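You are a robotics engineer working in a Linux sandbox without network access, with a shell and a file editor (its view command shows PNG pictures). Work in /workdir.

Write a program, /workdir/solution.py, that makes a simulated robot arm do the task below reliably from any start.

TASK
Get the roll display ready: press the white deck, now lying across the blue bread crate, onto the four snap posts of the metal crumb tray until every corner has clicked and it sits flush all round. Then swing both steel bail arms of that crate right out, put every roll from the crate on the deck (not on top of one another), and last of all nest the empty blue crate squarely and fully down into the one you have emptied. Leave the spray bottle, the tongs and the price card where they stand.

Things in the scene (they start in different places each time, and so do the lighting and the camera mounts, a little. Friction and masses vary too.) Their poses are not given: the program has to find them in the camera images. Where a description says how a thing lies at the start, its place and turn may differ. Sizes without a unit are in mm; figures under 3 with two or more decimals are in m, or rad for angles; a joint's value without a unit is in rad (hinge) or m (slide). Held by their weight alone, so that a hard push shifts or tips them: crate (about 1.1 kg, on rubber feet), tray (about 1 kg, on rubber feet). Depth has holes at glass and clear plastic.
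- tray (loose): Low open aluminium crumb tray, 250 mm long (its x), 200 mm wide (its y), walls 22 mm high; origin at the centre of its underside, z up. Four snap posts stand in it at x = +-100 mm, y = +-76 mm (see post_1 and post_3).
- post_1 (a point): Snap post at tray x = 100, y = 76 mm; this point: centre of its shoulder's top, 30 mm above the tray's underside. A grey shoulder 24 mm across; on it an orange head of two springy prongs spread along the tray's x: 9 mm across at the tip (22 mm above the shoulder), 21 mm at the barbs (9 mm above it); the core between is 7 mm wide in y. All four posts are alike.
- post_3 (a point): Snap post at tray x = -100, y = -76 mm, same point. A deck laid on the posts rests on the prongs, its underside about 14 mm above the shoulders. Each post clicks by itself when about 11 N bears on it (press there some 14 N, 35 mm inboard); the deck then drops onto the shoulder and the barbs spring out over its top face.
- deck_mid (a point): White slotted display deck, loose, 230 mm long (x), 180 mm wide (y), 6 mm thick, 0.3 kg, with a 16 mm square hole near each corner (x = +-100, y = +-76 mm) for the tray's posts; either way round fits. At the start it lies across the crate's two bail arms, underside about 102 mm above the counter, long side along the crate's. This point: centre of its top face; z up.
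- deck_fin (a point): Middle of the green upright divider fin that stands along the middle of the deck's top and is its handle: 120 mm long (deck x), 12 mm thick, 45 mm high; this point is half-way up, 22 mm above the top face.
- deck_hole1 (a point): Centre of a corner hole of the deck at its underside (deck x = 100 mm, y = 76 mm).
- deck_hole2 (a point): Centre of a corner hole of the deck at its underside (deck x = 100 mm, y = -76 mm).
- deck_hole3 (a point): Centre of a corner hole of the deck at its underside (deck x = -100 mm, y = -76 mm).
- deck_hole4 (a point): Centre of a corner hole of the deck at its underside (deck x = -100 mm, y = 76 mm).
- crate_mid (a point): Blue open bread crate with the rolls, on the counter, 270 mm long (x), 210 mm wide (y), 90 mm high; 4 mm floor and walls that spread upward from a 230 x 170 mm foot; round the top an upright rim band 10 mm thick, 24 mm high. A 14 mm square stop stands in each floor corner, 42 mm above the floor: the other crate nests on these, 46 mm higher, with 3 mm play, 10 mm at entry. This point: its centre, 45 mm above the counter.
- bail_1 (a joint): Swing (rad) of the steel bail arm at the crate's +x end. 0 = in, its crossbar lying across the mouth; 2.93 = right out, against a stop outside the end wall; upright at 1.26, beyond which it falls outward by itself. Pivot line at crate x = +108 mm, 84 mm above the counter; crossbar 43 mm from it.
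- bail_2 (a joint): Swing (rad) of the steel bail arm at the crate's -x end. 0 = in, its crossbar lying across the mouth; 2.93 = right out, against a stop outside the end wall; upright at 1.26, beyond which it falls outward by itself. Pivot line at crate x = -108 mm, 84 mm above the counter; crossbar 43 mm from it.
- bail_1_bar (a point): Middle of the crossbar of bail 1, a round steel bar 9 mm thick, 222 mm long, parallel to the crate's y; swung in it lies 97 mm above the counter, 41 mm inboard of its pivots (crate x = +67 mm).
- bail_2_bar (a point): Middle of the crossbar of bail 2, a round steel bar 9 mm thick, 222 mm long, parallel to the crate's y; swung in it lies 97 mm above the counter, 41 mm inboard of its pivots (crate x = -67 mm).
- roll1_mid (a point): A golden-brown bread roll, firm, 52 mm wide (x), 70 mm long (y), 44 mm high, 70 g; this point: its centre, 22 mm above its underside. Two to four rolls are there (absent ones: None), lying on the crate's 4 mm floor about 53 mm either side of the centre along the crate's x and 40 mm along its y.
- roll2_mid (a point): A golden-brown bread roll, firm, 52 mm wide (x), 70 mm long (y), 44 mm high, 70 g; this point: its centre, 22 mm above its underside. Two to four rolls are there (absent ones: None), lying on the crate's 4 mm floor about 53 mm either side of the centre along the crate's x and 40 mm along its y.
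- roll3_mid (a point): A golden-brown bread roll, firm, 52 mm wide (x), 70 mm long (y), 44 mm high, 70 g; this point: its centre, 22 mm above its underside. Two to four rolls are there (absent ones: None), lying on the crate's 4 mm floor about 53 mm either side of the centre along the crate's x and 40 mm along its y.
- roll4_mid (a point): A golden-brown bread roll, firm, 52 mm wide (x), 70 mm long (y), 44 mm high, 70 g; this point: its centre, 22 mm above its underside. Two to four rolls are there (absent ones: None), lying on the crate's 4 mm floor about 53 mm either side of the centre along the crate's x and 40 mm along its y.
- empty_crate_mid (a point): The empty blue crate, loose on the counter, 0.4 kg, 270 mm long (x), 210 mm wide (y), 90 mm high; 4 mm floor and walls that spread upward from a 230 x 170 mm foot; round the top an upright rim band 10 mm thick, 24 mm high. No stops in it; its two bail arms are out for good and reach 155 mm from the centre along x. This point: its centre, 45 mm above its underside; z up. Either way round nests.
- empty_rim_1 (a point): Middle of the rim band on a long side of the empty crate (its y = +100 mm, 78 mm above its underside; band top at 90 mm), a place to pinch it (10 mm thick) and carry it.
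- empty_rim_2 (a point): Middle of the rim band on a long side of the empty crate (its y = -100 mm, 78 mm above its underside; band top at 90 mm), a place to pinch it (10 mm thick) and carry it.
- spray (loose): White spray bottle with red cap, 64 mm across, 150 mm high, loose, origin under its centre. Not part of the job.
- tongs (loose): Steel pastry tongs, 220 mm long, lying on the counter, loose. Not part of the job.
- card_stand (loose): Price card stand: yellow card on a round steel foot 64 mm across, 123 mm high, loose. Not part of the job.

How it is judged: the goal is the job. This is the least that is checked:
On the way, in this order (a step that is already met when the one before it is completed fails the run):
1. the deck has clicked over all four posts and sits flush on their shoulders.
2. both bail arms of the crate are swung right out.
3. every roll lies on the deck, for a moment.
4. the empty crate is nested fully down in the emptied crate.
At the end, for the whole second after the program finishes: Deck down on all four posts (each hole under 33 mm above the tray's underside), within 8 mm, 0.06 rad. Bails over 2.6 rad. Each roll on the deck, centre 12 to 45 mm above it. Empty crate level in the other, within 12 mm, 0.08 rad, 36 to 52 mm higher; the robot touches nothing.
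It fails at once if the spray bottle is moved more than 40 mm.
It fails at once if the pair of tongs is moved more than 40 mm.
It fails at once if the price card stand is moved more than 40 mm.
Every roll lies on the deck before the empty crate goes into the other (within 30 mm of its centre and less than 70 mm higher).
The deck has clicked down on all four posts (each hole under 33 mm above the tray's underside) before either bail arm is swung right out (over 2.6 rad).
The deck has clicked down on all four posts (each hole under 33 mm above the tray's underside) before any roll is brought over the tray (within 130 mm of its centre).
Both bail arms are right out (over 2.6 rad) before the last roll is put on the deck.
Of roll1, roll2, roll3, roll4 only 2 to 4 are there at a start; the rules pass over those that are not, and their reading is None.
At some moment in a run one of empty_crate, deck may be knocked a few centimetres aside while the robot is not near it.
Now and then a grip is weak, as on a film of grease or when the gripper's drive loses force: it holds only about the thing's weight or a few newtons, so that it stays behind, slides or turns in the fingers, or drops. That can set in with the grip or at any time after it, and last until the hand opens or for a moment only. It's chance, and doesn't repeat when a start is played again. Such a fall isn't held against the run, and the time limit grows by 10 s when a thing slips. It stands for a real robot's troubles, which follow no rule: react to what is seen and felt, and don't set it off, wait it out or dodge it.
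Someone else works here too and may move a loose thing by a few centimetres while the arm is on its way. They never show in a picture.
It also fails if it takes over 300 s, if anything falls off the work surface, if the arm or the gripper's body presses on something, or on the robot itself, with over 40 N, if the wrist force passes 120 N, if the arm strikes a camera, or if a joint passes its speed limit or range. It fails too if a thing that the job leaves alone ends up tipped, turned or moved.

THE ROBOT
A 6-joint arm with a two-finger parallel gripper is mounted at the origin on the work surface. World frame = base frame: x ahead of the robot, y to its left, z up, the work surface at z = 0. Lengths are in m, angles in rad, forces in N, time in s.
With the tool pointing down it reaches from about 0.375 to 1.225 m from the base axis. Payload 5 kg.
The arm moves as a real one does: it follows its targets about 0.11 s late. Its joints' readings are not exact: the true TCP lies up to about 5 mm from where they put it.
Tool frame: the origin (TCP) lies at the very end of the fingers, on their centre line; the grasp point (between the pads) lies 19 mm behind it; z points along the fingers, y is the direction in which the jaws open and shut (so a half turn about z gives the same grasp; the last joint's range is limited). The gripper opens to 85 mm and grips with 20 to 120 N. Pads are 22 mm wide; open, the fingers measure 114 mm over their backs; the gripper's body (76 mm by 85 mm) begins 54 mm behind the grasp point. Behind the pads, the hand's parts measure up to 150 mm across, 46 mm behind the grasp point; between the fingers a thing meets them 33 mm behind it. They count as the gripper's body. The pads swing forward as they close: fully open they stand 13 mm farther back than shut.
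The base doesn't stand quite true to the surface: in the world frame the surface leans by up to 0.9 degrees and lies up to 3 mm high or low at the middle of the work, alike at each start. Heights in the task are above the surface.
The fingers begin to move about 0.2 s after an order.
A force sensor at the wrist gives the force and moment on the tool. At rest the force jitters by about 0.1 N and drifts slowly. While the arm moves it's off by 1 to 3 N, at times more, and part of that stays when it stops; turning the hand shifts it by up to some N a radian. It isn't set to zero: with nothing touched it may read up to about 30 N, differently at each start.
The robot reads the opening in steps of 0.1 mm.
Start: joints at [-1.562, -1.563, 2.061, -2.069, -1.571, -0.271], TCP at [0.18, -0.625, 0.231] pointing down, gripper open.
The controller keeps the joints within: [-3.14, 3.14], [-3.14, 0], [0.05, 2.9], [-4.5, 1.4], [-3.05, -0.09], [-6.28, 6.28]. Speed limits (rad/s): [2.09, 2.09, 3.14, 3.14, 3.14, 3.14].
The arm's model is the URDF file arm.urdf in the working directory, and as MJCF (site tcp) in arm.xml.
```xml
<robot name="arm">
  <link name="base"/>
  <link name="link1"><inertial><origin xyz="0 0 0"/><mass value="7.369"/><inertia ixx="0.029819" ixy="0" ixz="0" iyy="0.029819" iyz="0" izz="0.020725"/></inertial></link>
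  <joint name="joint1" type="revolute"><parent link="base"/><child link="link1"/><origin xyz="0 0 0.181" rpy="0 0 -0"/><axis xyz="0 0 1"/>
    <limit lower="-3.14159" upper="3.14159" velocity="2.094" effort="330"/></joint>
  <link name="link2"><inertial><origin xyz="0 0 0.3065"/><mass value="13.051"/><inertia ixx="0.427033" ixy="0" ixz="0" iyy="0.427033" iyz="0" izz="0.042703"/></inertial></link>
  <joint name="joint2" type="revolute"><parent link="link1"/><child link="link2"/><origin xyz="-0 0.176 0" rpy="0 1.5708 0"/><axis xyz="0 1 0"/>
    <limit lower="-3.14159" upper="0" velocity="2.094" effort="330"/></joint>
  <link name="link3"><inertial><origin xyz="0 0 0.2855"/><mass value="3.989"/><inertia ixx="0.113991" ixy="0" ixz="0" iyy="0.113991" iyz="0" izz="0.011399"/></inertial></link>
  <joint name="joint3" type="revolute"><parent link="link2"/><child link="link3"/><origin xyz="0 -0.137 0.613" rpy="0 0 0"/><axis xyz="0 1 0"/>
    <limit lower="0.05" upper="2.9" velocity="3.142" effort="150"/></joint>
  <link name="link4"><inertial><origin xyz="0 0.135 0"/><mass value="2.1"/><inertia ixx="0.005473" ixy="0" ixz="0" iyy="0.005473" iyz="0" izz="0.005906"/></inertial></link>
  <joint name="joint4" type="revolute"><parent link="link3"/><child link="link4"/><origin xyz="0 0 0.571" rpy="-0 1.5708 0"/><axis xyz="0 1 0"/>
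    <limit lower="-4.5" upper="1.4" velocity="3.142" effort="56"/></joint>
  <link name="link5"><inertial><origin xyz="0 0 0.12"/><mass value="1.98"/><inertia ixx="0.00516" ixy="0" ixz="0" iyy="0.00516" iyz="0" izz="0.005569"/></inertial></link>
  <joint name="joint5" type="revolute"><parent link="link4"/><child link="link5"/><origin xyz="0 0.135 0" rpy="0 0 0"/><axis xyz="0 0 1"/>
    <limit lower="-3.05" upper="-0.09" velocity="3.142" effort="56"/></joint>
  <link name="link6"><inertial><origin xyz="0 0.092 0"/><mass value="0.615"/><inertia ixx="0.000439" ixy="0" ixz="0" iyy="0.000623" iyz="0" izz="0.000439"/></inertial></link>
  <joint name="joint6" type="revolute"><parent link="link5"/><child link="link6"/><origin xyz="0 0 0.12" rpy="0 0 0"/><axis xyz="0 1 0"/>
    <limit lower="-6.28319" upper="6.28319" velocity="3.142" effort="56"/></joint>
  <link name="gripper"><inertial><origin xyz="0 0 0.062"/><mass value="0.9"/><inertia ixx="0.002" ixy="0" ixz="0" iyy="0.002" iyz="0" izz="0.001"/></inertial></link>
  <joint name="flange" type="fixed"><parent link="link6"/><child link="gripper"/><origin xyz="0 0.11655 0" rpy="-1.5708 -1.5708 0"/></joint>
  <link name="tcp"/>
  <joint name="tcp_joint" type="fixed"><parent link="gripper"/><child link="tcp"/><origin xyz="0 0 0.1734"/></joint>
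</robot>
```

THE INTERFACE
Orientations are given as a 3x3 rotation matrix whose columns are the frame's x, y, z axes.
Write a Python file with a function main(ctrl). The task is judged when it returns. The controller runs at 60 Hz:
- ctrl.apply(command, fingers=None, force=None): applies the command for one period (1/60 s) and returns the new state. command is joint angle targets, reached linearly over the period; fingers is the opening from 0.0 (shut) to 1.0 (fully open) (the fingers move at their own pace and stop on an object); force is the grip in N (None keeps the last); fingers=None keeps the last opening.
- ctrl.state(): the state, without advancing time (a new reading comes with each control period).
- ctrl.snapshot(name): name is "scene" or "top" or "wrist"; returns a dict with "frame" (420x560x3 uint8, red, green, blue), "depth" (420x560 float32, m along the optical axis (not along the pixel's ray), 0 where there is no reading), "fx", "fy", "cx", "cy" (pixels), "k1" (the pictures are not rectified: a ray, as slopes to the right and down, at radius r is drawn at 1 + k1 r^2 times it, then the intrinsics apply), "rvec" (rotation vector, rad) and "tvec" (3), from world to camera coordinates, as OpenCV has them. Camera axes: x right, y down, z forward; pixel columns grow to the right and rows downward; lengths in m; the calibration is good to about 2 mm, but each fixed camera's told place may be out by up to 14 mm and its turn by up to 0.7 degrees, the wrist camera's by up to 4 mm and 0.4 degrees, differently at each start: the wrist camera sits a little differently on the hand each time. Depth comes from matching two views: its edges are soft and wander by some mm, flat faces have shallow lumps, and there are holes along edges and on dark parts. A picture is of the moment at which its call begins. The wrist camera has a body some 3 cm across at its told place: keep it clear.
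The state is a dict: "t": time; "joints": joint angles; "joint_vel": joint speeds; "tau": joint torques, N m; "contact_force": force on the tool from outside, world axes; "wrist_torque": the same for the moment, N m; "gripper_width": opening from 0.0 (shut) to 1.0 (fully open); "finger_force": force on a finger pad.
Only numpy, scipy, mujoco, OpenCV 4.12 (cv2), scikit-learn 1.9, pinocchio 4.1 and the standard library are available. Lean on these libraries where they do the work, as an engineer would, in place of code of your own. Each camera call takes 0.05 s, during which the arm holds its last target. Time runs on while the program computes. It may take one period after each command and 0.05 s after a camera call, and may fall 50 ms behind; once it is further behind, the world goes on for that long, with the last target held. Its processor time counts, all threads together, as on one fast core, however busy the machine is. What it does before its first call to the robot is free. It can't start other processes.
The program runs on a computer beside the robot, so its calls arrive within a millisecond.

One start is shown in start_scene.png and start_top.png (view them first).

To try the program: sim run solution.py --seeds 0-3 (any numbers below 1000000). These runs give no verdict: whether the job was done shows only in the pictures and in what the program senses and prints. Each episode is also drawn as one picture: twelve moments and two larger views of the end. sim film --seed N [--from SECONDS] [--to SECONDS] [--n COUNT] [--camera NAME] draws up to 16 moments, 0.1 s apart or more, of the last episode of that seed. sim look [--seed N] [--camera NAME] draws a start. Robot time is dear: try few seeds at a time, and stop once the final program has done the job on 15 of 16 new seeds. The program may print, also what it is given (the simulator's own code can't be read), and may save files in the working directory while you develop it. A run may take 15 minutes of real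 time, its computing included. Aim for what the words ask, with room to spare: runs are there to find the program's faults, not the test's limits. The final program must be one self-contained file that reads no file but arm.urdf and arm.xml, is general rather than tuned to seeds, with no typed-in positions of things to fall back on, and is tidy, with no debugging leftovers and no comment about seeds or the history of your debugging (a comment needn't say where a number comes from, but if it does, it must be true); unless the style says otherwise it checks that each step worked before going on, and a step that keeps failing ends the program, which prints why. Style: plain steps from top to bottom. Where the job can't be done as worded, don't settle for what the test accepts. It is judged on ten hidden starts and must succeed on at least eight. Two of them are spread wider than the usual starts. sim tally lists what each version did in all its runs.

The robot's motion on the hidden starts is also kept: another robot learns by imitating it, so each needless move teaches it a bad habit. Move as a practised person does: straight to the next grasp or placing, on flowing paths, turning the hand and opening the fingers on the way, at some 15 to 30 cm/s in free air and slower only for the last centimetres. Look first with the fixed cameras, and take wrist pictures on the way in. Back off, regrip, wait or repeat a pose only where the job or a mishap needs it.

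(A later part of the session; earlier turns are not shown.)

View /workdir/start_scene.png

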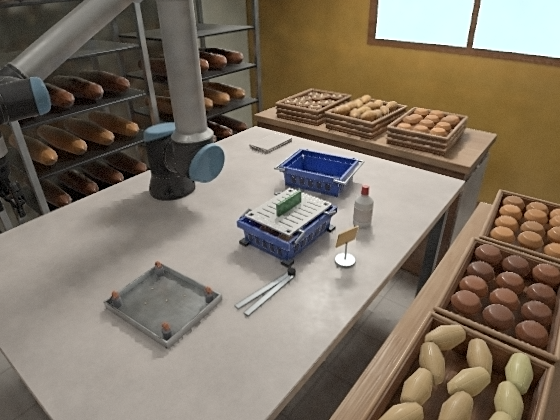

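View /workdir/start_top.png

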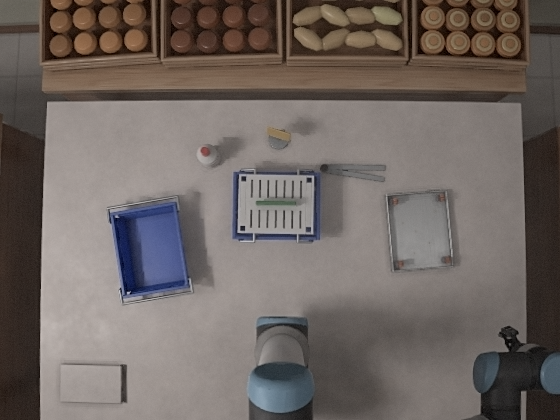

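```bash
cd /workdir; python plot.py d/r39841.pkl 4 13; cp pl.png pl1.png; python plot.py d/r45766.pkl 8 38; python - <<'E'
import pickle
o=pickle.load(open('d/r45766.pkl','rb'))[0];print([(i,s['name'],round(s['st']['t'],1)) for i,s in enumerate(o)][:16])
E
python mont.py d/r45766.pkl "[5,6,7,8,9,10,11,12,13]"
```

View /workdir/pl1.png

View /workdir/m.png

View /workdir/pl.png

```text
[(0, 'wrist', 0.0), (1, 'top', 0.1), (2, 'wrist', 3.1), (3, 'top', 4.8), (4, 'wrist', 6.6), (5, 'wrist', 9.9), (6, 'wrist', 22.7), (7, 'wrist', 25.1), (8, 'wrist', 30.9), (9, 'top', 30.9), (10, 'wrist', 32.3), (11, 'wrist', 32.8), (12, 'wrist', 36.7), (13, 'wrist', 40.2), (14, 'wrist', 43.0), (15, 'wrist', 46.6)]
```

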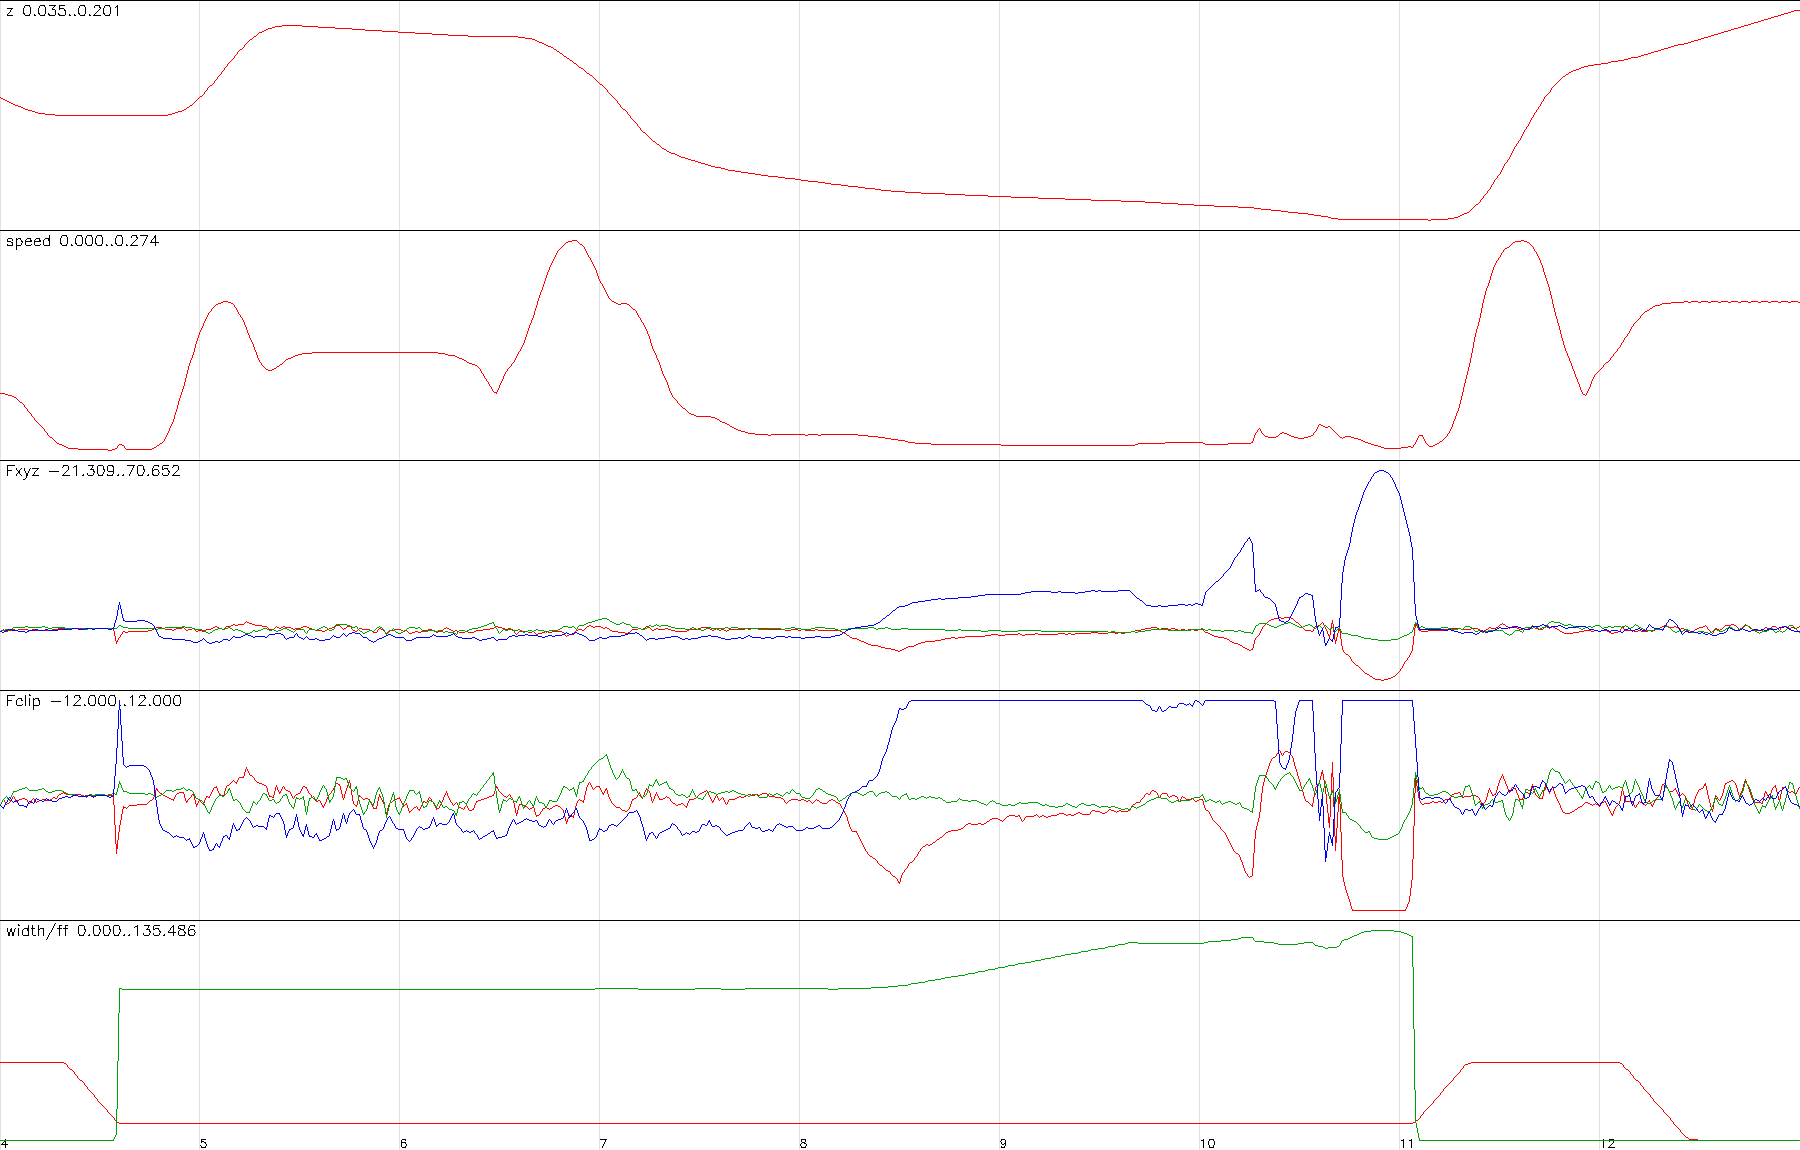

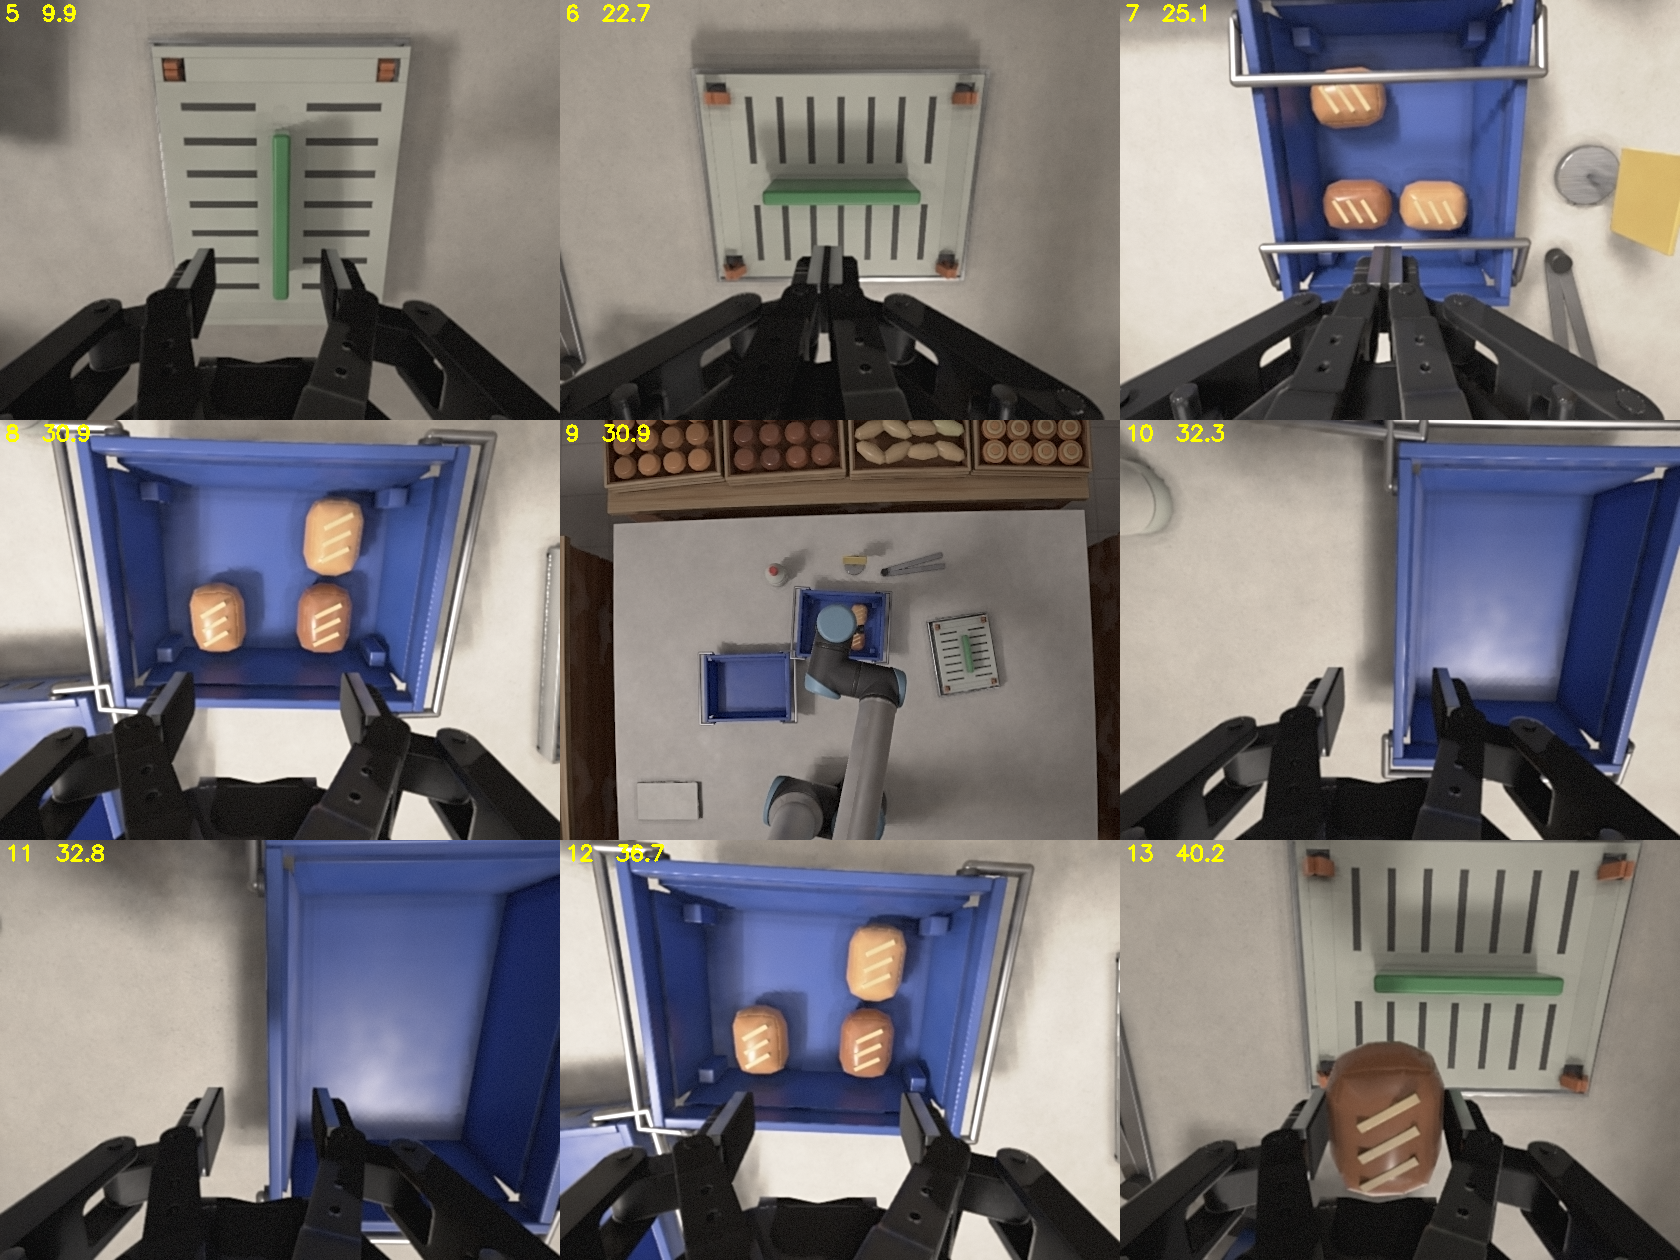

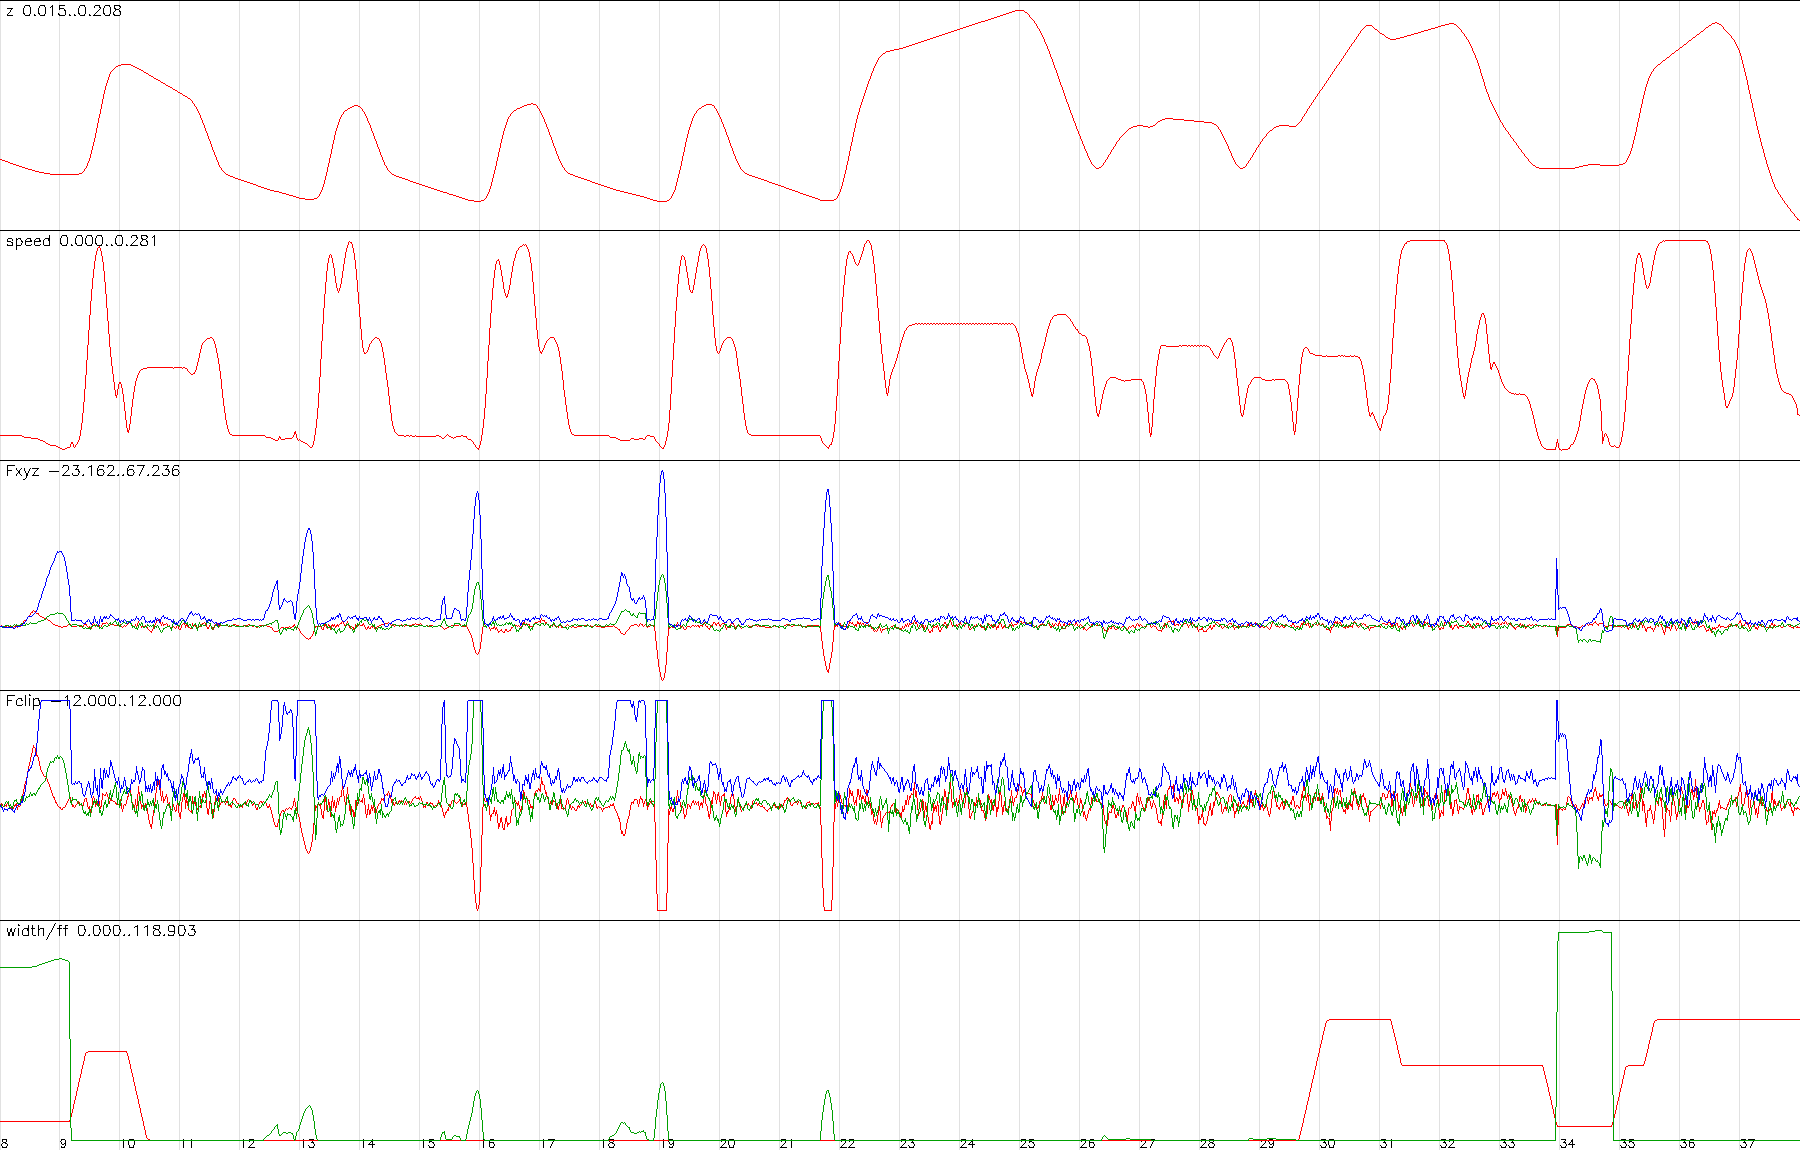

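```bash
cd /workdir; python - <<'E'
import pickle,numpy as np
lg=pickle.load(open('d/r39841.pkl','rb'))[1];F=np.array([l[0]['contact_force'] for l in lg]);t=np.array([l[0]['t'] for l in lg]);F=np.linalg.norm(F-F[0],axis=1)
print('guard peak',F[(t>44)&(t<46)].max(),'stuck peak',F[(t>50)&(t<52)].max())
from ed import *
sub('p2.py',
'''        robot.move(raised(robot.target, 0.004), GENTLE)
        robot.move(raised(farther, 0.004), APPROACH)
        robot.move_guarded''','''        robot.move(raised(robot.target, 0.06), APPROACH)   # the bail slides off on the way up
        robot.move(raised(farther, 0.06), APPROACH)
        robot.move(raised(farther, 0.02), APPROACH)
        robot.move_guarded''',
'''        bar = to_local(scene.empty_crate, to_world(scene.crate, BAILS_OUT))[:, :2]
        if 2.0 <= swings[far] <= 2.78 and box_distance(bar, (0.155, 0.115), 0).min() < 0.06:
''','''        if 2.0 <= swings[far] <= 2.78 and bail_gap(scene) < 0.06:
''',
'def make_room(','''def bail_gap(scene):
    """Room between the loaded crate's swung-out bails and the empty crate."""
    return box_distance(to_local(scene.empty_crate, to_world(scene.crate, BAILS_OUT))[:, :2], (0.155, 0.115), 0).min()


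def make_room(''',
'''        robot.move(raised(robot.target, 0.015), APPROACH)
        robot.move(clear)
''','''        slowly = 0.05 if bail_gap(scene) < 0.003 else 0.015   # so as not to flick a bail that it touches
        robot.move(raised(robot.target, min(slowly, clear[2, 3] - robot.goal[2])), APPROACH)
        robot.move(clear)
''',
'spot[2, 3] - 0.022, 32, 0.02,','spot[2, 3] - 0.022, 26, 0.015,',
'''    crate, share = fit_crate(picture, picture.points(picture.blue, 2), levelled(scene.crate, picture.counter), False)
''','''    points = picture.points(picture.blue, 2)
    if np.linalg.norm(scene.empty_crate[:2, 3] - scene.crate[:2, 3]) > 0.22:
        points = points[box_distance(to_local(scene.empty_crate, points)[:, :2], (0.135, 0.105), 0) > 0.005]
    crate, share = fit_crate(picture, points, levelled(scene.crate, picture.counter), may_tilt=False)
''')
E
cat > build.sh <<'E'
cat p1.py p2.py | grep -v '^ *log(' > solution.py
E
sh build.sh; wc -l solution.py; awk 'length>120{print NR": "length}' solution.py; sed -n '/the job/,$p' solution.py
```

```text
guard peak 118.27504327581846 stuck peak 21.258376936491928
1322 solution.py
1016: 126
# ---------------------------------------------------------------- the job

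ATTEMPTS = 5
LOOK_LEVEL, SURVEY_LEVEL = 0.21, 0.33   # fingertip heights for wrist pictures
FIN_OPENING, ROLL_OPENING, RIM_OPENING = 0.050, 0.068, 0.042
FIN_GRASP = pose((0, 0, 0.016)) @ DOWN
ROLL_GRASP_DEPTH = 0.032                # fingertips below a roll's top


class Scene:
    """What is known of where things are."""

    def __init__(self):
        self.deck = self.tray = self.crate = self.empty_crate = None
        self.tall_things = np.zeros((0, 3))   # points on the things that a load could brush against
        self.failed_grasps = []


def overhead(robot, place, level, yaw=None):
    """Upright hand pose from which the wrist camera has this place in the middle of its clear view."""
    T = planar(place[0], place[1], robot.goal[3] if yaw is None else yaw, level)
    return T @ pose((-0.025, 0, 0)) @ DOWN


def find_tray(picture, crate, guess=None):
    places, _ = post_heads(picture)
    beside = np.any(np.abs(to_local(crate, to_world(picture.counter, at_height(places, 0)))[:, :2]) > [0.13, 0.1], 1)
    return match_posts(places[beside], picture.counter, 0.008, guess)


def find_empty_crate(top, crate):
    """Rough pose of the empty crate in the top picture: a solid blue patch beside the other crate, or None."""
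    beside = np.any(np.abs(cv2.transform(top.xyz, np.linalg.inv(crate)[:2])) > [0.145, 0.115], axis=2)
    blue = cv2.morphologyEx(np.uint8(top.blue & top.valid & beside), cv2.MORPH_CLOSE, np.ones((5, 5)))
    blue = cv2.morphologyEx(blue, cv2.MORPH_OPEN, cv2.getStructuringElement(cv2.MORPH_ELLIPSE, (15, 15)))
    outlines = [crate_outline(top, *patch) for patch in blobs(blue, 1500)]
    return next((outline for outline in outlines if outline is not None), None)


def find_loaded_crate(top, deck, empty_crate):
    """Rough pose of the crate under the deck, from the blue that shows round it."""
    rows, cols = np.nonzero(top.blue & top.valid & (top.height > 0.03))
    pixels = np.c_[cols, rows]
    own = np.all(np.abs(top.on_plane(pixels, deck)) < [0.18, 0.14], axis=1)
    own &= np.any(np.abs(top.on_plane(pixels, raised(empty_crate, RIM_TOP))) > [0.16, 0.12], axis=1)
    crate = crate_outline(top, rows[own], cols[own])
    return levelled(deck, top.counter) if crate is None else crate


def survey(robot):
    """Calibrates the wrist camera and finds everything with the top camera."""
    scene = Scene()
    robot.mount_shift = mount_error(robot.look())
    for _ in range(ATTEMPTS):
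        top = robot.look("top")
        robot.counter, deck = top.counter, find_deck(top)
        if deck is None:
            continue
        under = levelled(deck, top.counter)
        scene.deck = under @ pose((0, 0, DECK_ON_BAILS))
        scene.tray = robot.tray = find_tray(top, under)
        scene.empty_crate = find_empty_crate(top, under)
        if scene.tray is None or scene.empty_crate is None:
            continue
        scene.crate = find_loaded_crate(top, scene.deck, scene.empty_crate)
        tall = top.points((top.height > 0.09) & (top.height < 0.2) & top.in_reach)
        for crate in (scene.crate, scene.empty_crate, under):
            tall = tall[np.any(np.abs(to_local(crate, tall)[:, :2]) > [0.165, 0.125], axis=1)]
        scene.tall_things = tall[np.linalg.norm(tall - robot.hand[:3, 3], axis=1) > 0.2]
        return scene
    raise StepFailed("the top camera does not show the deck, the tray and the empty crate")


def update_crate(picture, scene):
    """Refits the loaded crate, which stands flat on the counter; tells whether it was seen."""
    points = picture.points(picture.blue, 2)
    if np.linalg.norm(scene.empty_crate[:2, 3] - scene.crate[:2, 3]) > 0.22:
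        points = points[box_distance(to_local(scene.empty_crate, points)[:, :2], (0.135, 0.105), 0) > 0.005]
    crate, share = fit_crate(picture, points, levelled(scene.crate, picture.counter), may_tilt=False)
    if share > 0.6:
        scene.crate = crate
    return share > 0.6


def register_top_camera(robot, scene, picture):
    """Takes out the top camera's offset by comparing its crate with the wrist camera's."""
    robot.counter, from_top = picture.counter, scene.crate
    update_crate(picture, scene)
    robot.top_shift = scene.crate[:3, 3] - from_top[:3, 3]
    scene.tray, scene.empty_crate = pose(robot.top_shift) @ scene.tray, pose(robot.top_shift) @ scene.empty_crate


def see_deck(picture, guess):
    rough = find_deck(picture)
    deck = None if rough is None else fit_deck(picture, rough)
    return fit_deck(picture, guess) if deck is None else deck


def carrying_level(scene, start, end, usual):
    """Height for the underside of a load on its way between two poses: higher if it passes a tall thing."""
    way = np.linspace(start[:2, 3], end[:2, 3], 10)
    return 0.172 if np.any(np.linalg.norm(scene.tall_things[:, None, :2] - way, axis=2) < 0.19) else usual


def deck_corner_heights(picture, deck):
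    return to_local(picture.counter, to_world(deck, at_height(POSTS, 0)))[:, 2]


# Step 1: the deck.

def locate_deck(robot, scene, picture):
    """Updates the deck's pose from this picture, or failing that from higher up."""
    deck = see_deck(picture, scene.deck)
    if deck is None:
        robot.move(overhead(robot, scene.deck[:2, 3], SURVEY_LEVEL))
        robot.wait(0.3)
        picture = robot.look()
        deck = see_deck(picture, scene.deck)
    if deck is None:
        raise StepFailed("the deck is not to be seen lying face up")
    scene.deck = deck
    return picture


def pick_deck(robot, scene, first):
    robot.opening = FIN_OPENING
    grasp = robot.nearer(scene.deck @ FIN_GRASP)
    picture = locate_deck(robot, scene, robot.look_in_passing(backed_off(grasp, 0.125), grasp))
    if first:
        register_top_camera(robot, scene, picture)
    grasp = robot.nearer(scene.deck @ FIN_GRASP)
    robot.move(backed_off(grasp, 0.05), 2 * APPROACH)
    return robot.move_guarded(grasp, LAST_BIT, 10) and robot.grip(100, 0.008, 0.016)


def update_tray(robot, scene, tray):
    if tray is not None:
        scene.tray = robot.tray = tray


def clear_of_deck(picture, place, deck):
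    """Whether a post head at this place is wholly in the picture and not partly behind the held deck."""
    box = np.array(list(itertools.product((-0.005, 0.005), (-0.005, 0.005), (0.034, 0.052))))
    pixels = picture.project(to_world(picture.counter, box + [*place, 0]))
    inside = np.all((pixels > -3) & (pixels < np.array(picture.depth.shape[::-1]) + 2))
    return inside and np.abs(picture.on_plane(pixels, deck)[:, 1]).min() > 0.091


def aim_deck(robot, scene):
    """Carries the deck towards the tray, sighting the two far posts past its edge.

    Returns the hand pose at which the deck would sit flush.
    """
    def seated():
        flush = scene.tray @ pose((0, 0, DECK_FLUSH))
        return min((flush @ turn @ np.linalg.inv(held) for turn in (pose(), HALF_TURN)), key=robot.turn_cost)

    held = relative(robot.hand, scene.deck)
    update_tray(robot, scene, find_tray(robot.look("top"), scene.crate, scene.tray))
    side = np.sign(to_local(scene.tray, scene.crate[:3, 3])[1])
    lowest = to_world(scene.deck, at_height(POSTS * 1.17, -0.006))[:, 2].min()
    level = carrying_level(scene, scene.deck, scene.tray, 0.13)
    robot.move(raised(robot.target, max(level - 0.005 - lowest, 0.02)), 2 * APPROACH)
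    for back, aside in ((0.01, 0.12), (0.01, 0.125), (0.01, 0.15), (0.01, 0.095), (0.035, 0.12), (-0.015, 0.12)):
        above = raised(seated(), 0.134)
        view = pose(scene.tray[:3, 1] * side * aside - above[:3, 0] * back) @ above
        picture = robot.look_in_passing(view, above)
        deck = see_deck(picture, picture.hand @ held)
        if deck is None or tilt_of(relative(picture.hand, deck)) > 0.4:
            raise Slipped
        held = relative(picture.hand, deck)
        places, areas = post_heads(picture)
        whole = [area > 2e-4 and clear_of_deck(picture, place, deck) for place, area in zip(places, areas)]
        tray = match_posts(places[np.array(whole, bool)], picture.counter, 0.004, scene.tray)
        if tray is not None:
            update_tray(robot, scene, tray)
            return seated()
        tray = match_posts(places, picture.counter, 0.008, scene.tray)
        update_tray(robot, scene, find_tray(robot.look("top"), scene.crate, scene.tray) if tray is None else tray)
    raise StepFailed("the tray's posts are not to be seen beside the deck")


def press_deck(robot, seated):
    """Lowers the deck over the posts and pushes it home; False if it stands on their tips."""
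    robot.move(raised(seated, 0.095))
    robot.move(raised(seated, 0.045), 2 * APPROACH)
    robot.move(raised(seated, 0.031), GENTLE)
    robot.wait(0.12)
    rest, flush = robot.force(6), seated[2, 3]
    robot.press(flush - 0.018, 22, 0.02, rest, 3e-4)
    if robot.hand[2, 3] - flush > 0.017:
        return False
    robot.press(flush - 0.018, 60, 0.022, rest, 3e-4)
    robot.move(raised(robot.hand, 0.0005), APPROACH)
    return True


def press_corner(robot, scene, corner):
    """Pushes one corner down with the shut fingers, a little inboard of its post."""
    robot.opening = 0.0
    spot = robot.nearer(scene.deck @ planar(*0.71 * corner, np.pi / 2) @ DOWN)
    robot.move(raised(spot, 0.08))
    robot.move(raised(spot, 0.012), 1.5 * APPROACH)
    robot.wait(0.3)
    robot.press(spot[2, 3] - 0.022, 26, 0.015, robot.force(6), 0)
    robot.move(raised(spot, 0.07))


def snap_deck(robot, scene):
    on_posts = False
    for attempt in range(ATTEMPTS + 2):
        if not on_posts:
            try:
                if not pick_deck(robot, scene, attempt == 0):
                    raise Slipped
                for _ in range(3):
                    if press_deck(robot, aim_deck(robot, scene)):
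                        break
                    print("the deck stands on the tips of the posts: aiming again")
                    locate_deck(robot, scene, robot.look())
                robot.release(FIN_OPENING)
                scene.deck = scene.tray @ pose((0, 0, DECK_FLUSH))
                robot.move(raised(robot.target, 0.04))
            except Slipped:
                print("the grip on the deck failed: looking where it lies")
                robot.let_go(FIN_OPENING, 0.022)
                scene.deck = moved_to(scene.deck, [*robot.goal[:2], DECK_ON_BAILS])

        view = planar(*scene.deck[:2, 3], robot.goal[3], scene.deck[2, 3] + 0.125) @ DOWN
        onward = moved_to(view, [*scene.crate[:2, 3], max(LOOK_LEVEL, view[2, 3])])
        picture = locate_deck(robot, scene, robot.look_in_passing(view, onward))
        heights = deck_corner_heights(picture, scene.deck)
        on_posts = (np.linalg.norm(relative(scene.tray, scene.deck)[:2, 3]) < 0.05
                    and heights.min() > DECK_FLUSH - 0.004 and heights.max() < DECK_ON_PRONGS + 0.004)
        if on_posts and heights.max() < DECK_FLUSH + 0.003:
            return
        if on_posts:
            print("not every corner has clicked: pressing those that stand high")
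            for corner in POSTS[heights > DECK_FLUSH + 0.003]:
                press_corner(robot, scene, corner)
    raise StepFailed("the deck does not go down flush on all four posts")


# Step 2: the bails.

def flip_bail(robot, crate, side):
    """Leans the shut fingers in under the crossbar and sweeps it over the top, from where it falls."""
    lean = pose(R=rot([0, -side * 0.45, 0]))
    turn = min((lean @ DOWN, lean @ DOWN @ HALF_TURN), key=lambda T: robot.turn_cost(crate @ T))

    def fingers(swing, gap, reach):
        offset = to_world(lean, [-side * (0.0155 + gap), 0, -reach])
        return crate @ pose(bail_bar(side, swing) + offset) @ turn

    robot.opening = 0.0
    robot.move(fingers(0, 0.009, -0.025))
    robot.move(fingers(0, 0.007, 0.031), 1.5 * APPROACH)
    for swing in np.linspace(0, 1.8, 7):  # drawing the fingers up at first lets friction lift the bar
        robot.move(fingers(swing, 0, np.interp(swing, [0, 0.6], [0.023, 0.014])), APPROACH)
    robot.move(fingers(1.8, 0.01, -0.005))


def bail_gap(scene):
    """Room between the loaded crate's swung-out bails and the empty crate."""
    return box_distance(to_local(scene.empty_crate, to_world(scene.crate, BAILS_OUT))[:, :2], (0.155, 0.115), 0).min()


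def make_room(robot, scene, side):
    """Sets the empty crate a little farther off, because a bail has come to rest on it."""
    refresh_empty_crate(robot, scene)
    try:
        if not pick_crate(robot, scene):
            raise Slipped
        shift = pose(side * 0.035 * scene.crate[:3, 0])
        farther, scene.empty_crate = shift @ robot.target, shift @ scene.empty_crate
        robot.move(raised(robot.target, 0.06), APPROACH)   # the bail slides off on the way up
        robot.move(raised(farther, 0.06), APPROACH)
        robot.move(raised(farther, 0.02), APPROACH)
        robot.move_guarded(farther, GENTLE, 6)
        robot.release(RIM_OPENING)
    except Slipped:
        robot.let_go(RIM_OPENING, 0.07)
    robot.move(at_level(robot.target, 0.15))


def swing_bails(robot, scene):
    """Returns the picture that shows both bails out."""
    robot.opening = 0.0
    far = 1 if to_local(scene.crate, scene.deck[:3, 3])[0] < 0 else -1
    view = overhead(robot, scene.crate[:2, 3], LOOK_LEVEL, yaw_of(scene.crate) + (far < 0) * np.pi)
    if not update_crate(robot.look_in_passing(view, pose(view[:3, 0] * 0.04) @ raised(view, -0.08)), scene):
        raise StepFailed("the crate is not to be seen")
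    sides = [far, -far]
    for _ in range(ATTEMPTS):
        for side in sides:
            flip_bail(robot, scene.crate, side)

        robot.opening = ROLL_OPENING
        across = robot.nearer(scene.crate @ planar(0, 0, np.pi / 2) @ DOWN)
        view = overhead(robot, scene.crate[:2, 3], LOOK_LEVEL - 0.01, yaw_of(across))
        picture = robot.look_in_passing(view, raised(view, -0.02))
        update_crate(picture, scene)
        swings = {side: bail_swing(picture, scene.crate, side) for side in (far, -far)}
        if min(swings.values()) > 2.78:
            return picture
        print("a bail is not right out yet")
        sides = [side for side, swing in swings.items() if swing < 2.0]
        if 2.0 <= swings[far] <= 2.78 and bail_gap(scene) < 0.06:
            make_room(robot, scene, far)
    raise StepFailed("a bail does not swing right out")


# Step 3: the rolls.

def lies_on_deck(roll, deck):
    x, y, z = np.abs(to_local(deck, roll[:3, 3]))
    return x < 0.1 and y < 0.074 and abs(z - 0.048) < 0.01


def hand_hits(T, opening, points):
    """How many of the points lie inside the hand or its camera."""
    local = to_local(T, points)
    x, y, back = np.abs(local[:, 0]), np.abs(local[:, 1]), -local[:, 2]
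    half_width = np.interp(back, [0, 0.035, 0.06], [opening / 2 + 0.016, opening / 2 + 0.019, 0.076])
    half_depth = np.interp(back, [0, 0.05, 0.07], [0.014, 0.022, 0.041])
< truncated lines 329-336 >
...   local = to_local(roll, points)
    own = np.all(np.abs(local[:, :2]) < [0.039, 0.03], axis=1)
    points = points[~own & (local[:, 2] > -0.037) & (np.linalg.norm(local[:, :2], axis=1) < 0.13)]
    options = []
    for turn, opening, cost in ((0, ROLL_OPENING, 0), (np.pi / 2, FULL_OPENING, 12)):
        for lean in np.linspace(-0.35, 0.35, 15):
            T = roll @ planar(0, 0, turn, -0.02) @ pose(R=rot([lean, 0, 0])) @ DOWN
            T = robot.nearer(backed_off(T, 0.02 - ROLL_GRASP_DEPTH))
            tried = sum(np.linalg.norm(T[:3, 3] - old[:3, 3]) < 0.025 and abs(T[:3, 1] @ old[:3, 1]) > 0.99
                        for old in scene.failed_grasps)
            options.append((hand_hits(T, opening, points) + 12 * abs(lean) + cost + 25 * tried, T, opening))
    cost, T, opening = min(options, key=lambda option: option[0])
    return T, opening


def free_spot(scene, laid, near, width):
    """A place on the deck where roll and fingers clear the fin, posts, bails and other rolls."""
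    fin = np.linspace([-0.06, 0.006], [0.06, 0.006], 13)
    outline = np.array([[0.036 * np.cos(a), 0.028 * np.sin(a), 0] for a in np.arange(16) * np.pi / 8])
    around = np.vstack([to_world(scene.crate, BAILS_OUT),
                        *(to_world(roll, outline * share) for roll in laid for share in (1, 0.5))])
    around = to_local(scene.deck, around)[:, :2]
    obstacles = np.vstack([fin, -fin, POSTS * [0.9, 0.94], around[np.linalg.norm(around, axis=1) < 0.19]])

    spots = np.array(list(itertools.product(np.arange(-29, 30, 2) * 0.003, np.arange(-47, 48, 94 / 24) * 1e-3)))
    offsets = np.float32(obstacles - spots[:, None])
    half = (0.035, 0.026) if width > 0.062 else (0.026, 0.035)
    room = np.minimum(box_distance(offsets, half, 0.016), box_distance(offsets, (half[0] + 0.022, 0.012), 0)).min(1)
    from_quarter = np.linalg.norm(np.abs(spots) - [0.045, 0.047], axis=1)
    way = np.linalg.norm(spots - to_local(scene.deck, near)[:2], axis=1)
    best = np.argmin(600 * np.maximum(0.0055 - room, 0) + 8 * from_quarter + way)
    return spots[best]


def note_deck(picture, scene, laid):
    """Follows the deck, should it have been shifted, and notes which rolls are seen lying on it."""
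    deck = see_deck(picture, scene.deck)
    if deck is None or tilt_of(deck) > 0.05:
        tray = match_posts(post_heads(picture)[0], picture.counter, 0.006, scene.deck)
        deck = None if tray is None else tray @ pose((0, 0, DECK_FLUSH))
    if deck is not None and np.linalg.norm(deck[:3, 3] - scene.deck[:3, 3]) < 0.08:
        deck = deck if deck[:3, 0] @ scene.deck[:3, 0] > 0 else deck @ HALF_TURN
        laid[:] = [deck @ relative(scene.deck, roll) for roll in laid]
        scene.deck = deck
    laid[:] = merged([roll for roll in find_rolls(picture) if lies_on_deck(roll, scene.deck)], laid)


def merged(fresh, old):
    return fresh + [a for a in old if all(np.linalg.norm(a[:2, 3] - b[:2, 3]) > 0.035 for b in fresh)]


def pick_roll(robot, scene, roll, picture):
    """Grips the roll; a picture on the way in is taken unless one has just been."""
    robot.opening = ROLL_OPENING
    if picture is None:
        grasp = robot.nearer(roll @ DOWN)
        view = at_level(grasp, max(roll[2, 3] + 0.115, 0.16))
        picture = robot.look_in_passing(view, grasp)
        update_crate(picture, scene)
        seen = [r for r in find_rolls(picture) if np.linalg.norm(r[:2, 3] - roll[:2, 3]) < 0.045]
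        if not seen:
            return False
        roll = min(seen, key=lambda r: np.linalg.norm(r[:2, 3] - roll[:2, 3]))
    grasp, robot.opening = roll_grasp(robot, scene, picture, roll)
    robot.move(backed_off(grasp, 0.09))
    robot.move(backed_off(grasp, 0.035), 2 * APPROACH)
    if not (robot.move_guarded(grasp, LAST_BIT, 10) and robot.grip(35, 0.038, 0.0843)):
        scene.failed_grasps.append(grasp)
        raise Slipped
    return True


def place_roll(robot, scene, laid):
    robot.move(backed_off(robot.target, max(0.03, 0.12 - robot.goal[2])))

    def resting():
        spot = free_spot(scene, laid, robot.goal[:3], robot.width)
        return robot.nearer(scene.deck @ planar(*spot, np.pi / 2, ROLL_HEIGHT - ROLL_GRASP_DEPTH + 0.003) @ DOWN)

    place, clear = resting(), at_level(robot.target, max(robot.goal[2], 0.14))[:3, 3]
    view = at_level(place, 0.145)
    note_deck(robot.look_in_passing(view, place, via=[0.9 * clear + 0.1 * view[:3, 3]]), scene, laid)
    place = resting()
    robot.move(raised(place, 0.055))
    if robot.move_guarded(raised(place, 0.015), 1.5 * APPROACH, 9, linger=0):
        robot.move_guarded(place, GENTLE, 6, linger=0.15)
    robot.release(np.clip(robot.width + 0.014, ROLL_OPENING, FULL_OPENING))
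    laid.append(raised(place @ DOWN, ROLL_GRASP_DEPTH))
    robot.move(raised(place, 0.06))


def stray_rolls(robot, scene):
    """Looks all round for rolls that are not on the deck."""
    between = (scene.crate[:2, 3] + scene.deck[:2, 3]) / 2
    view = overhead(robot, between, SURVEY_LEVEL)
    rolls = find_rolls(robot.look_in_passing(view, view))
    for name in ("top", "scene"):
        rolls = merged(rolls, find_rolls(robot.look(name)))
    return [roll for roll in rolls if not lies_on_deck(roll, scene.deck) and roll[2, 3] < 0.13
            and np.linalg.norm(roll[:2, 3] - between) < 0.5]


def in_crate(rolls, crate):
    return [roll for roll in rolls if np.all(np.abs(to_local(crate, roll[:3, 3])[:2]) < [0.125, 0.095])]


def lay_out_rolls(robot, scene, picture):
    waiting, laid = in_crate(find_rolls(picture), scene.crate), []
    count = len(waiting)
    for _ in range(count + 2 * ATTEMPTS):
        if waiting:
            waiting.sort(key=lambda r: np.linalg.norm(r[:2, 3] - robot.goal[:2]) - 5 * r[2, 3])
            try:
                if pick_roll(robot, scene, waiting.pop(0), picture):
                    place_roll(robot, scene, laid)
                picture = None
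            except Slipped:
                print("the grip on a roll failed: looking where it lies")
                robot.let_go(ROLL_OPENING, 0.015)
                view = overhead(robot, robot.goal, LOOK_LEVEL)
                picture = robot.look_in_passing(view, view)
                note_deck(picture, scene, laid)
                loose = [roll for roll in find_rolls(picture) if not lies_on_deck(roll, scene.deck)]
                waiting, picture = merged(loose, waiting), None
            if waiting:
                robot.move(at_level(robot.target, max(robot.goal[2], 0.125)))
                continue

        # Count the rolls on the deck, then check the crate on the way to the empty one.
        view, laid = overhead(robot, scene.deck[:2, 3], LOOK_LEVEL + 0.01), []
        over_crate = overhead(robot, scene.crate[:2, 3], LOOK_LEVEL)
        note_deck(robot.look_in_passing(view, over_crate), scene, laid)
        if len(laid) < count:
            print("a roll is missing from the deck: looking for it")
            waiting = stray_rolls(robot, scene)
            continue
        picture = robot.look_in_passing(over_crate, overhead(robot, scene.empty_crate[:2, 3], LOOK_LEVEL))
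        update_crate(picture, scene)
        waiting, picture = in_crate(find_rolls(picture), scene.crate), None
        if not waiting:
            return
        count = len(laid) + len(waiting)
    raise StepFailed("not every roll could be brought onto the deck")


# Step 4: the empty crate.

def refresh_empty_crate(robot, scene):
    """Looks with the top camera whether the empty crate still stands where it did."""
    crate = find_empty_crate(robot.look("top"), scene.crate)
    if crate is not None:
        scene.empty_crate = crate


def see_empty_crate(picture, scene, guess):
    """Pose of the empty crate in a wrist picture, however it lies, or None."""
    points = thinned(picture.points(picture.blue, 2), 4000)
    points = points[np.isinf(CRATE_TREE.query(to_local(scene.crate, points), distance_upper_bound=0.007)[0])]
    if len(points) < 200:
        return None
    crate, share = fit_crate(picture, points, guess)
    if share < 0.85:
        floor = main_plane(points, 0.003)
        centre, _, _, yaw = rectangle(to_local(floor, points)[:, :2])
        fits = [fit_crate(picture, points, floor @ planar(*centre, yaw + turn, -0.004)) for turn in (0, np.pi / 2)]
        crate, share = max(fits + [(crate, share)], key=lambda fit: fit[1])
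    return crate if share > 0.7 else None


def nested_poses(scene):
    return [scene.crate @ planar(0, 0, turn, NEST_HEIGHT) for turn in (0, np.pi)]


def rim_grasp(robot, scene):
    """The pinch on a long side that makes for the shortest, best reachable carry."""
    def cost(grasp):
        held = relative(grasp, scene.empty_crate)
        end = min((T @ np.linalg.inv(held) for T in nested_poses(scene)),
                  key=lambda T: abs(wrap(yaw_of(T) - yaw_of(grasp))))
        way = np.linalg.norm(grasp[:3, 3] - robot.goal[:3]) + np.linalg.norm(grasp[:3, 3] - end[:3, 3])
        cramped = sum(max(0, 0.41 - np.linalg.norm(T[:2, 3])) for T in (grasp, end))
        blocked = any(hand_hits(T, FULL_OPENING, scene.tall_things) for T in (grasp, end))
        blocked |= hand_hits(raised(grasp, -0.01), RIM_OPENING + 0.02, other_crate) > 0
        return way + 0.1 * robot.turn_cost(grasp) + 20 * cramped + 2 * blocked - 5 * grasp[2, 3]

    other_crate = to_world(scene.crate, np.vstack([CRATE_POINTS, BAILS_OUT]))
    return min((scene.empty_crate @ planar(0, y, turn, RIM_TOP - 0.021) @ DOWN
                for y in (-0.1, 0.1) for turn in (0, np.pi)), key=cost)


def locate_empty_crate(robot, scene, picture):
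    """Updates the empty crate's pose from this picture, or failing that from higher up."""
    crate = see_empty_crate(picture, scene, scene.empty_crate)
    if crate is None:
        view = overhead(robot, scene.empty_crate[:2, 3], SURVEY_LEVEL)
        crate = see_empty_crate(robot.look_in_passing(view, view), scene, scene.empty_crate)
    if crate is None or tilt_of(crate) > 0.8:
        raise StepFailed("the empty crate is not to be seen standing open side up")
    scene.empty_crate = crate


def pick_crate(robot, scene):
    robot.opening = RIM_OPENING
    grasp = rim_grasp(robot, scene)
    locate_empty_crate(robot, scene, robot.look_in_passing(backed_off(grasp, 0.135), grasp))
    grasp = rim_grasp(robot, scene)
    robot.move(backed_off(grasp, 0.06), 2 * APPROACH)
    robot.move(backed_off(grasp, 0.04), APPROACH)

    # A last look while the fingers are still above the rim, in case the crate has just been shifted.
    crate = see_empty_crate(robot.look(), scene, scene.empty_crate)
    if crate is not None and np.linalg.norm(crate[:3, 3] - scene.empty_crate[:3, 3]) > 0.006:
        grasp, scene.empty_crate = crate @ relative(scene.empty_crate, grasp), crate
        robot.move(backed_off(grasp, 0.04), APPROACH)
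    return robot.move_guarded(grasp, LAST_BIT, 10) and robot.grip(120, 0.006, 0.016)


def carry_crate(robot, scene, held):
    """Brings the empty crate level over the other; returns the hand pose at which it would be nested."""
    def nested():
        return min((T @ np.linalg.inv(held) for T in nested_poses(scene)),
                   key=lambda T: abs(wrap(yaw_of(T) - robot.goal[3])))

    def check_hold(picture):
        crate = see_empty_crate(picture, scene, picture.hand @ held)
        if crate is None or tilt_of(relative(picture.hand, crate)) > 0.25:
            raise Slipped
        return relative(picture.hand, crate)

    level = carrying_level(scene, robot.hand @ held, scene.crate, 0.122)
    lowest = to_world(robot.target @ held, CRATE_POINTS)[:, 2].min()
    if level - lowest > 0.03:
        clear = raised(robot.target, level - 0.01 - lowest)
        slowly = 0.05 if bail_gap(scene) < 0.003 else 0.015   # so as not to flick a bail that it touches
        robot.move(raised(robot.target, min(slowly, clear[2, 3] - robot.goal[2])), APPROACH)
        robot.move(clear)
        check_hold(robot.look())
    held = check_hold(robot.look_in_passing(raised(nested(), level - NEST_HEIGHT), raised(nested(), 0.065)))
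    return nested()


def lower_crate(robot, nested):
    """Lowers the crate into the other, yielding to its walls; False if it sticks on the way."""
    robot.move(raised(nested, 0.058), 1.5 * APPROACH)
    if robot.move_guarded(raised(nested, 0.025), 0.06, 8, linger=0.1):
        robot.press(nested[2, 3] - 0.012, 10, 0.025, robot.force(6), 1e-3)
    return robot.hand[2, 3] - nested[2, 3] < 0.012


def sight_lower_crate(robot, scene, held):
    """Lifts the empty crate aside, so that the wrist camera can see the other one past it."""
    high = raised(robot.target, 0.172 - (robot.target @ held)[2, 3])
    aside = high @ pose((0, 1.5 * held[1, 3], 0))
    robot.move(high)
    picture = robot.look_in_passing(aside, aside)
    picture.blue &= picture.height < 0.1
    update_crate(picture, scene)


def nest_crate(robot, scene):
    refresh_empty_crate(robot, scene)
    for _ in range(ATTEMPTS):
        try:
            gripped = pick_crate(robot, scene)
            held = relative(robot.hand, scene.empty_crate)
            if not gripped:
                raise Slipped
            if not lower_crate(robot, carry_crate(robot, scene, held)):
                print("the empty crate sticks on the way down: looking at the other again")
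                sight_lower_crate(robot, scene, held)
                lower_crate(robot, carry_crate(robot, scene, held))
            robot.release(0.034)
            scene.empty_crate = robot.hand @ held
            robot.move(raised(robot.target, 0.04), 2 * APPROACH)
        except Slipped:
            print("the grip on the empty crate failed: looking where it lies")
            robot.let_go(RIM_OPENING, 0.07)
            scene.empty_crate = levelled(robot.hand @ held, robot.counter)

        view = at_level(hand_pose(robot.goal * [1, 1, 1, 1, 0, 0]), max(0.25, robot.goal[2]))
        robot.move(view)
        robot.wait(0.35)
        picture = robot.look()
        locate_empty_crate(robot, scene, picture)
        offset = relative(scene.crate, scene.empty_crate)
        if (np.linalg.norm(offset[:2, 3]) < 0.03 and abs(offset[2, 3] - NEST_HEIGHT) < 0.004
                and tilt_of(offset) < 0.03 and abs(wrap(yaw_of(offset), np.pi)) < 0.05):
            return
        print("the empty crate is not nested: picking it up again")
    raise StepFailed("the empty crate does not go squarely down into the other")


def main(ctrl):
    robot = Robot(ctrl)
    try:
        scene = survey(robot)
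        snap_deck(robot, scene)
        print("the deck sits flush on all four posts")
        picture = swing_bails(robot, scene)
        print("both bails are right out")
        lay_out_rolls(robot, scene, picture)
        print("every roll lies on the deck")
        nest_crate(robot, scene)
        print("the empty crate is nested: job done")
    except StepFailed as failure:
        print("stopped:", failure)
```

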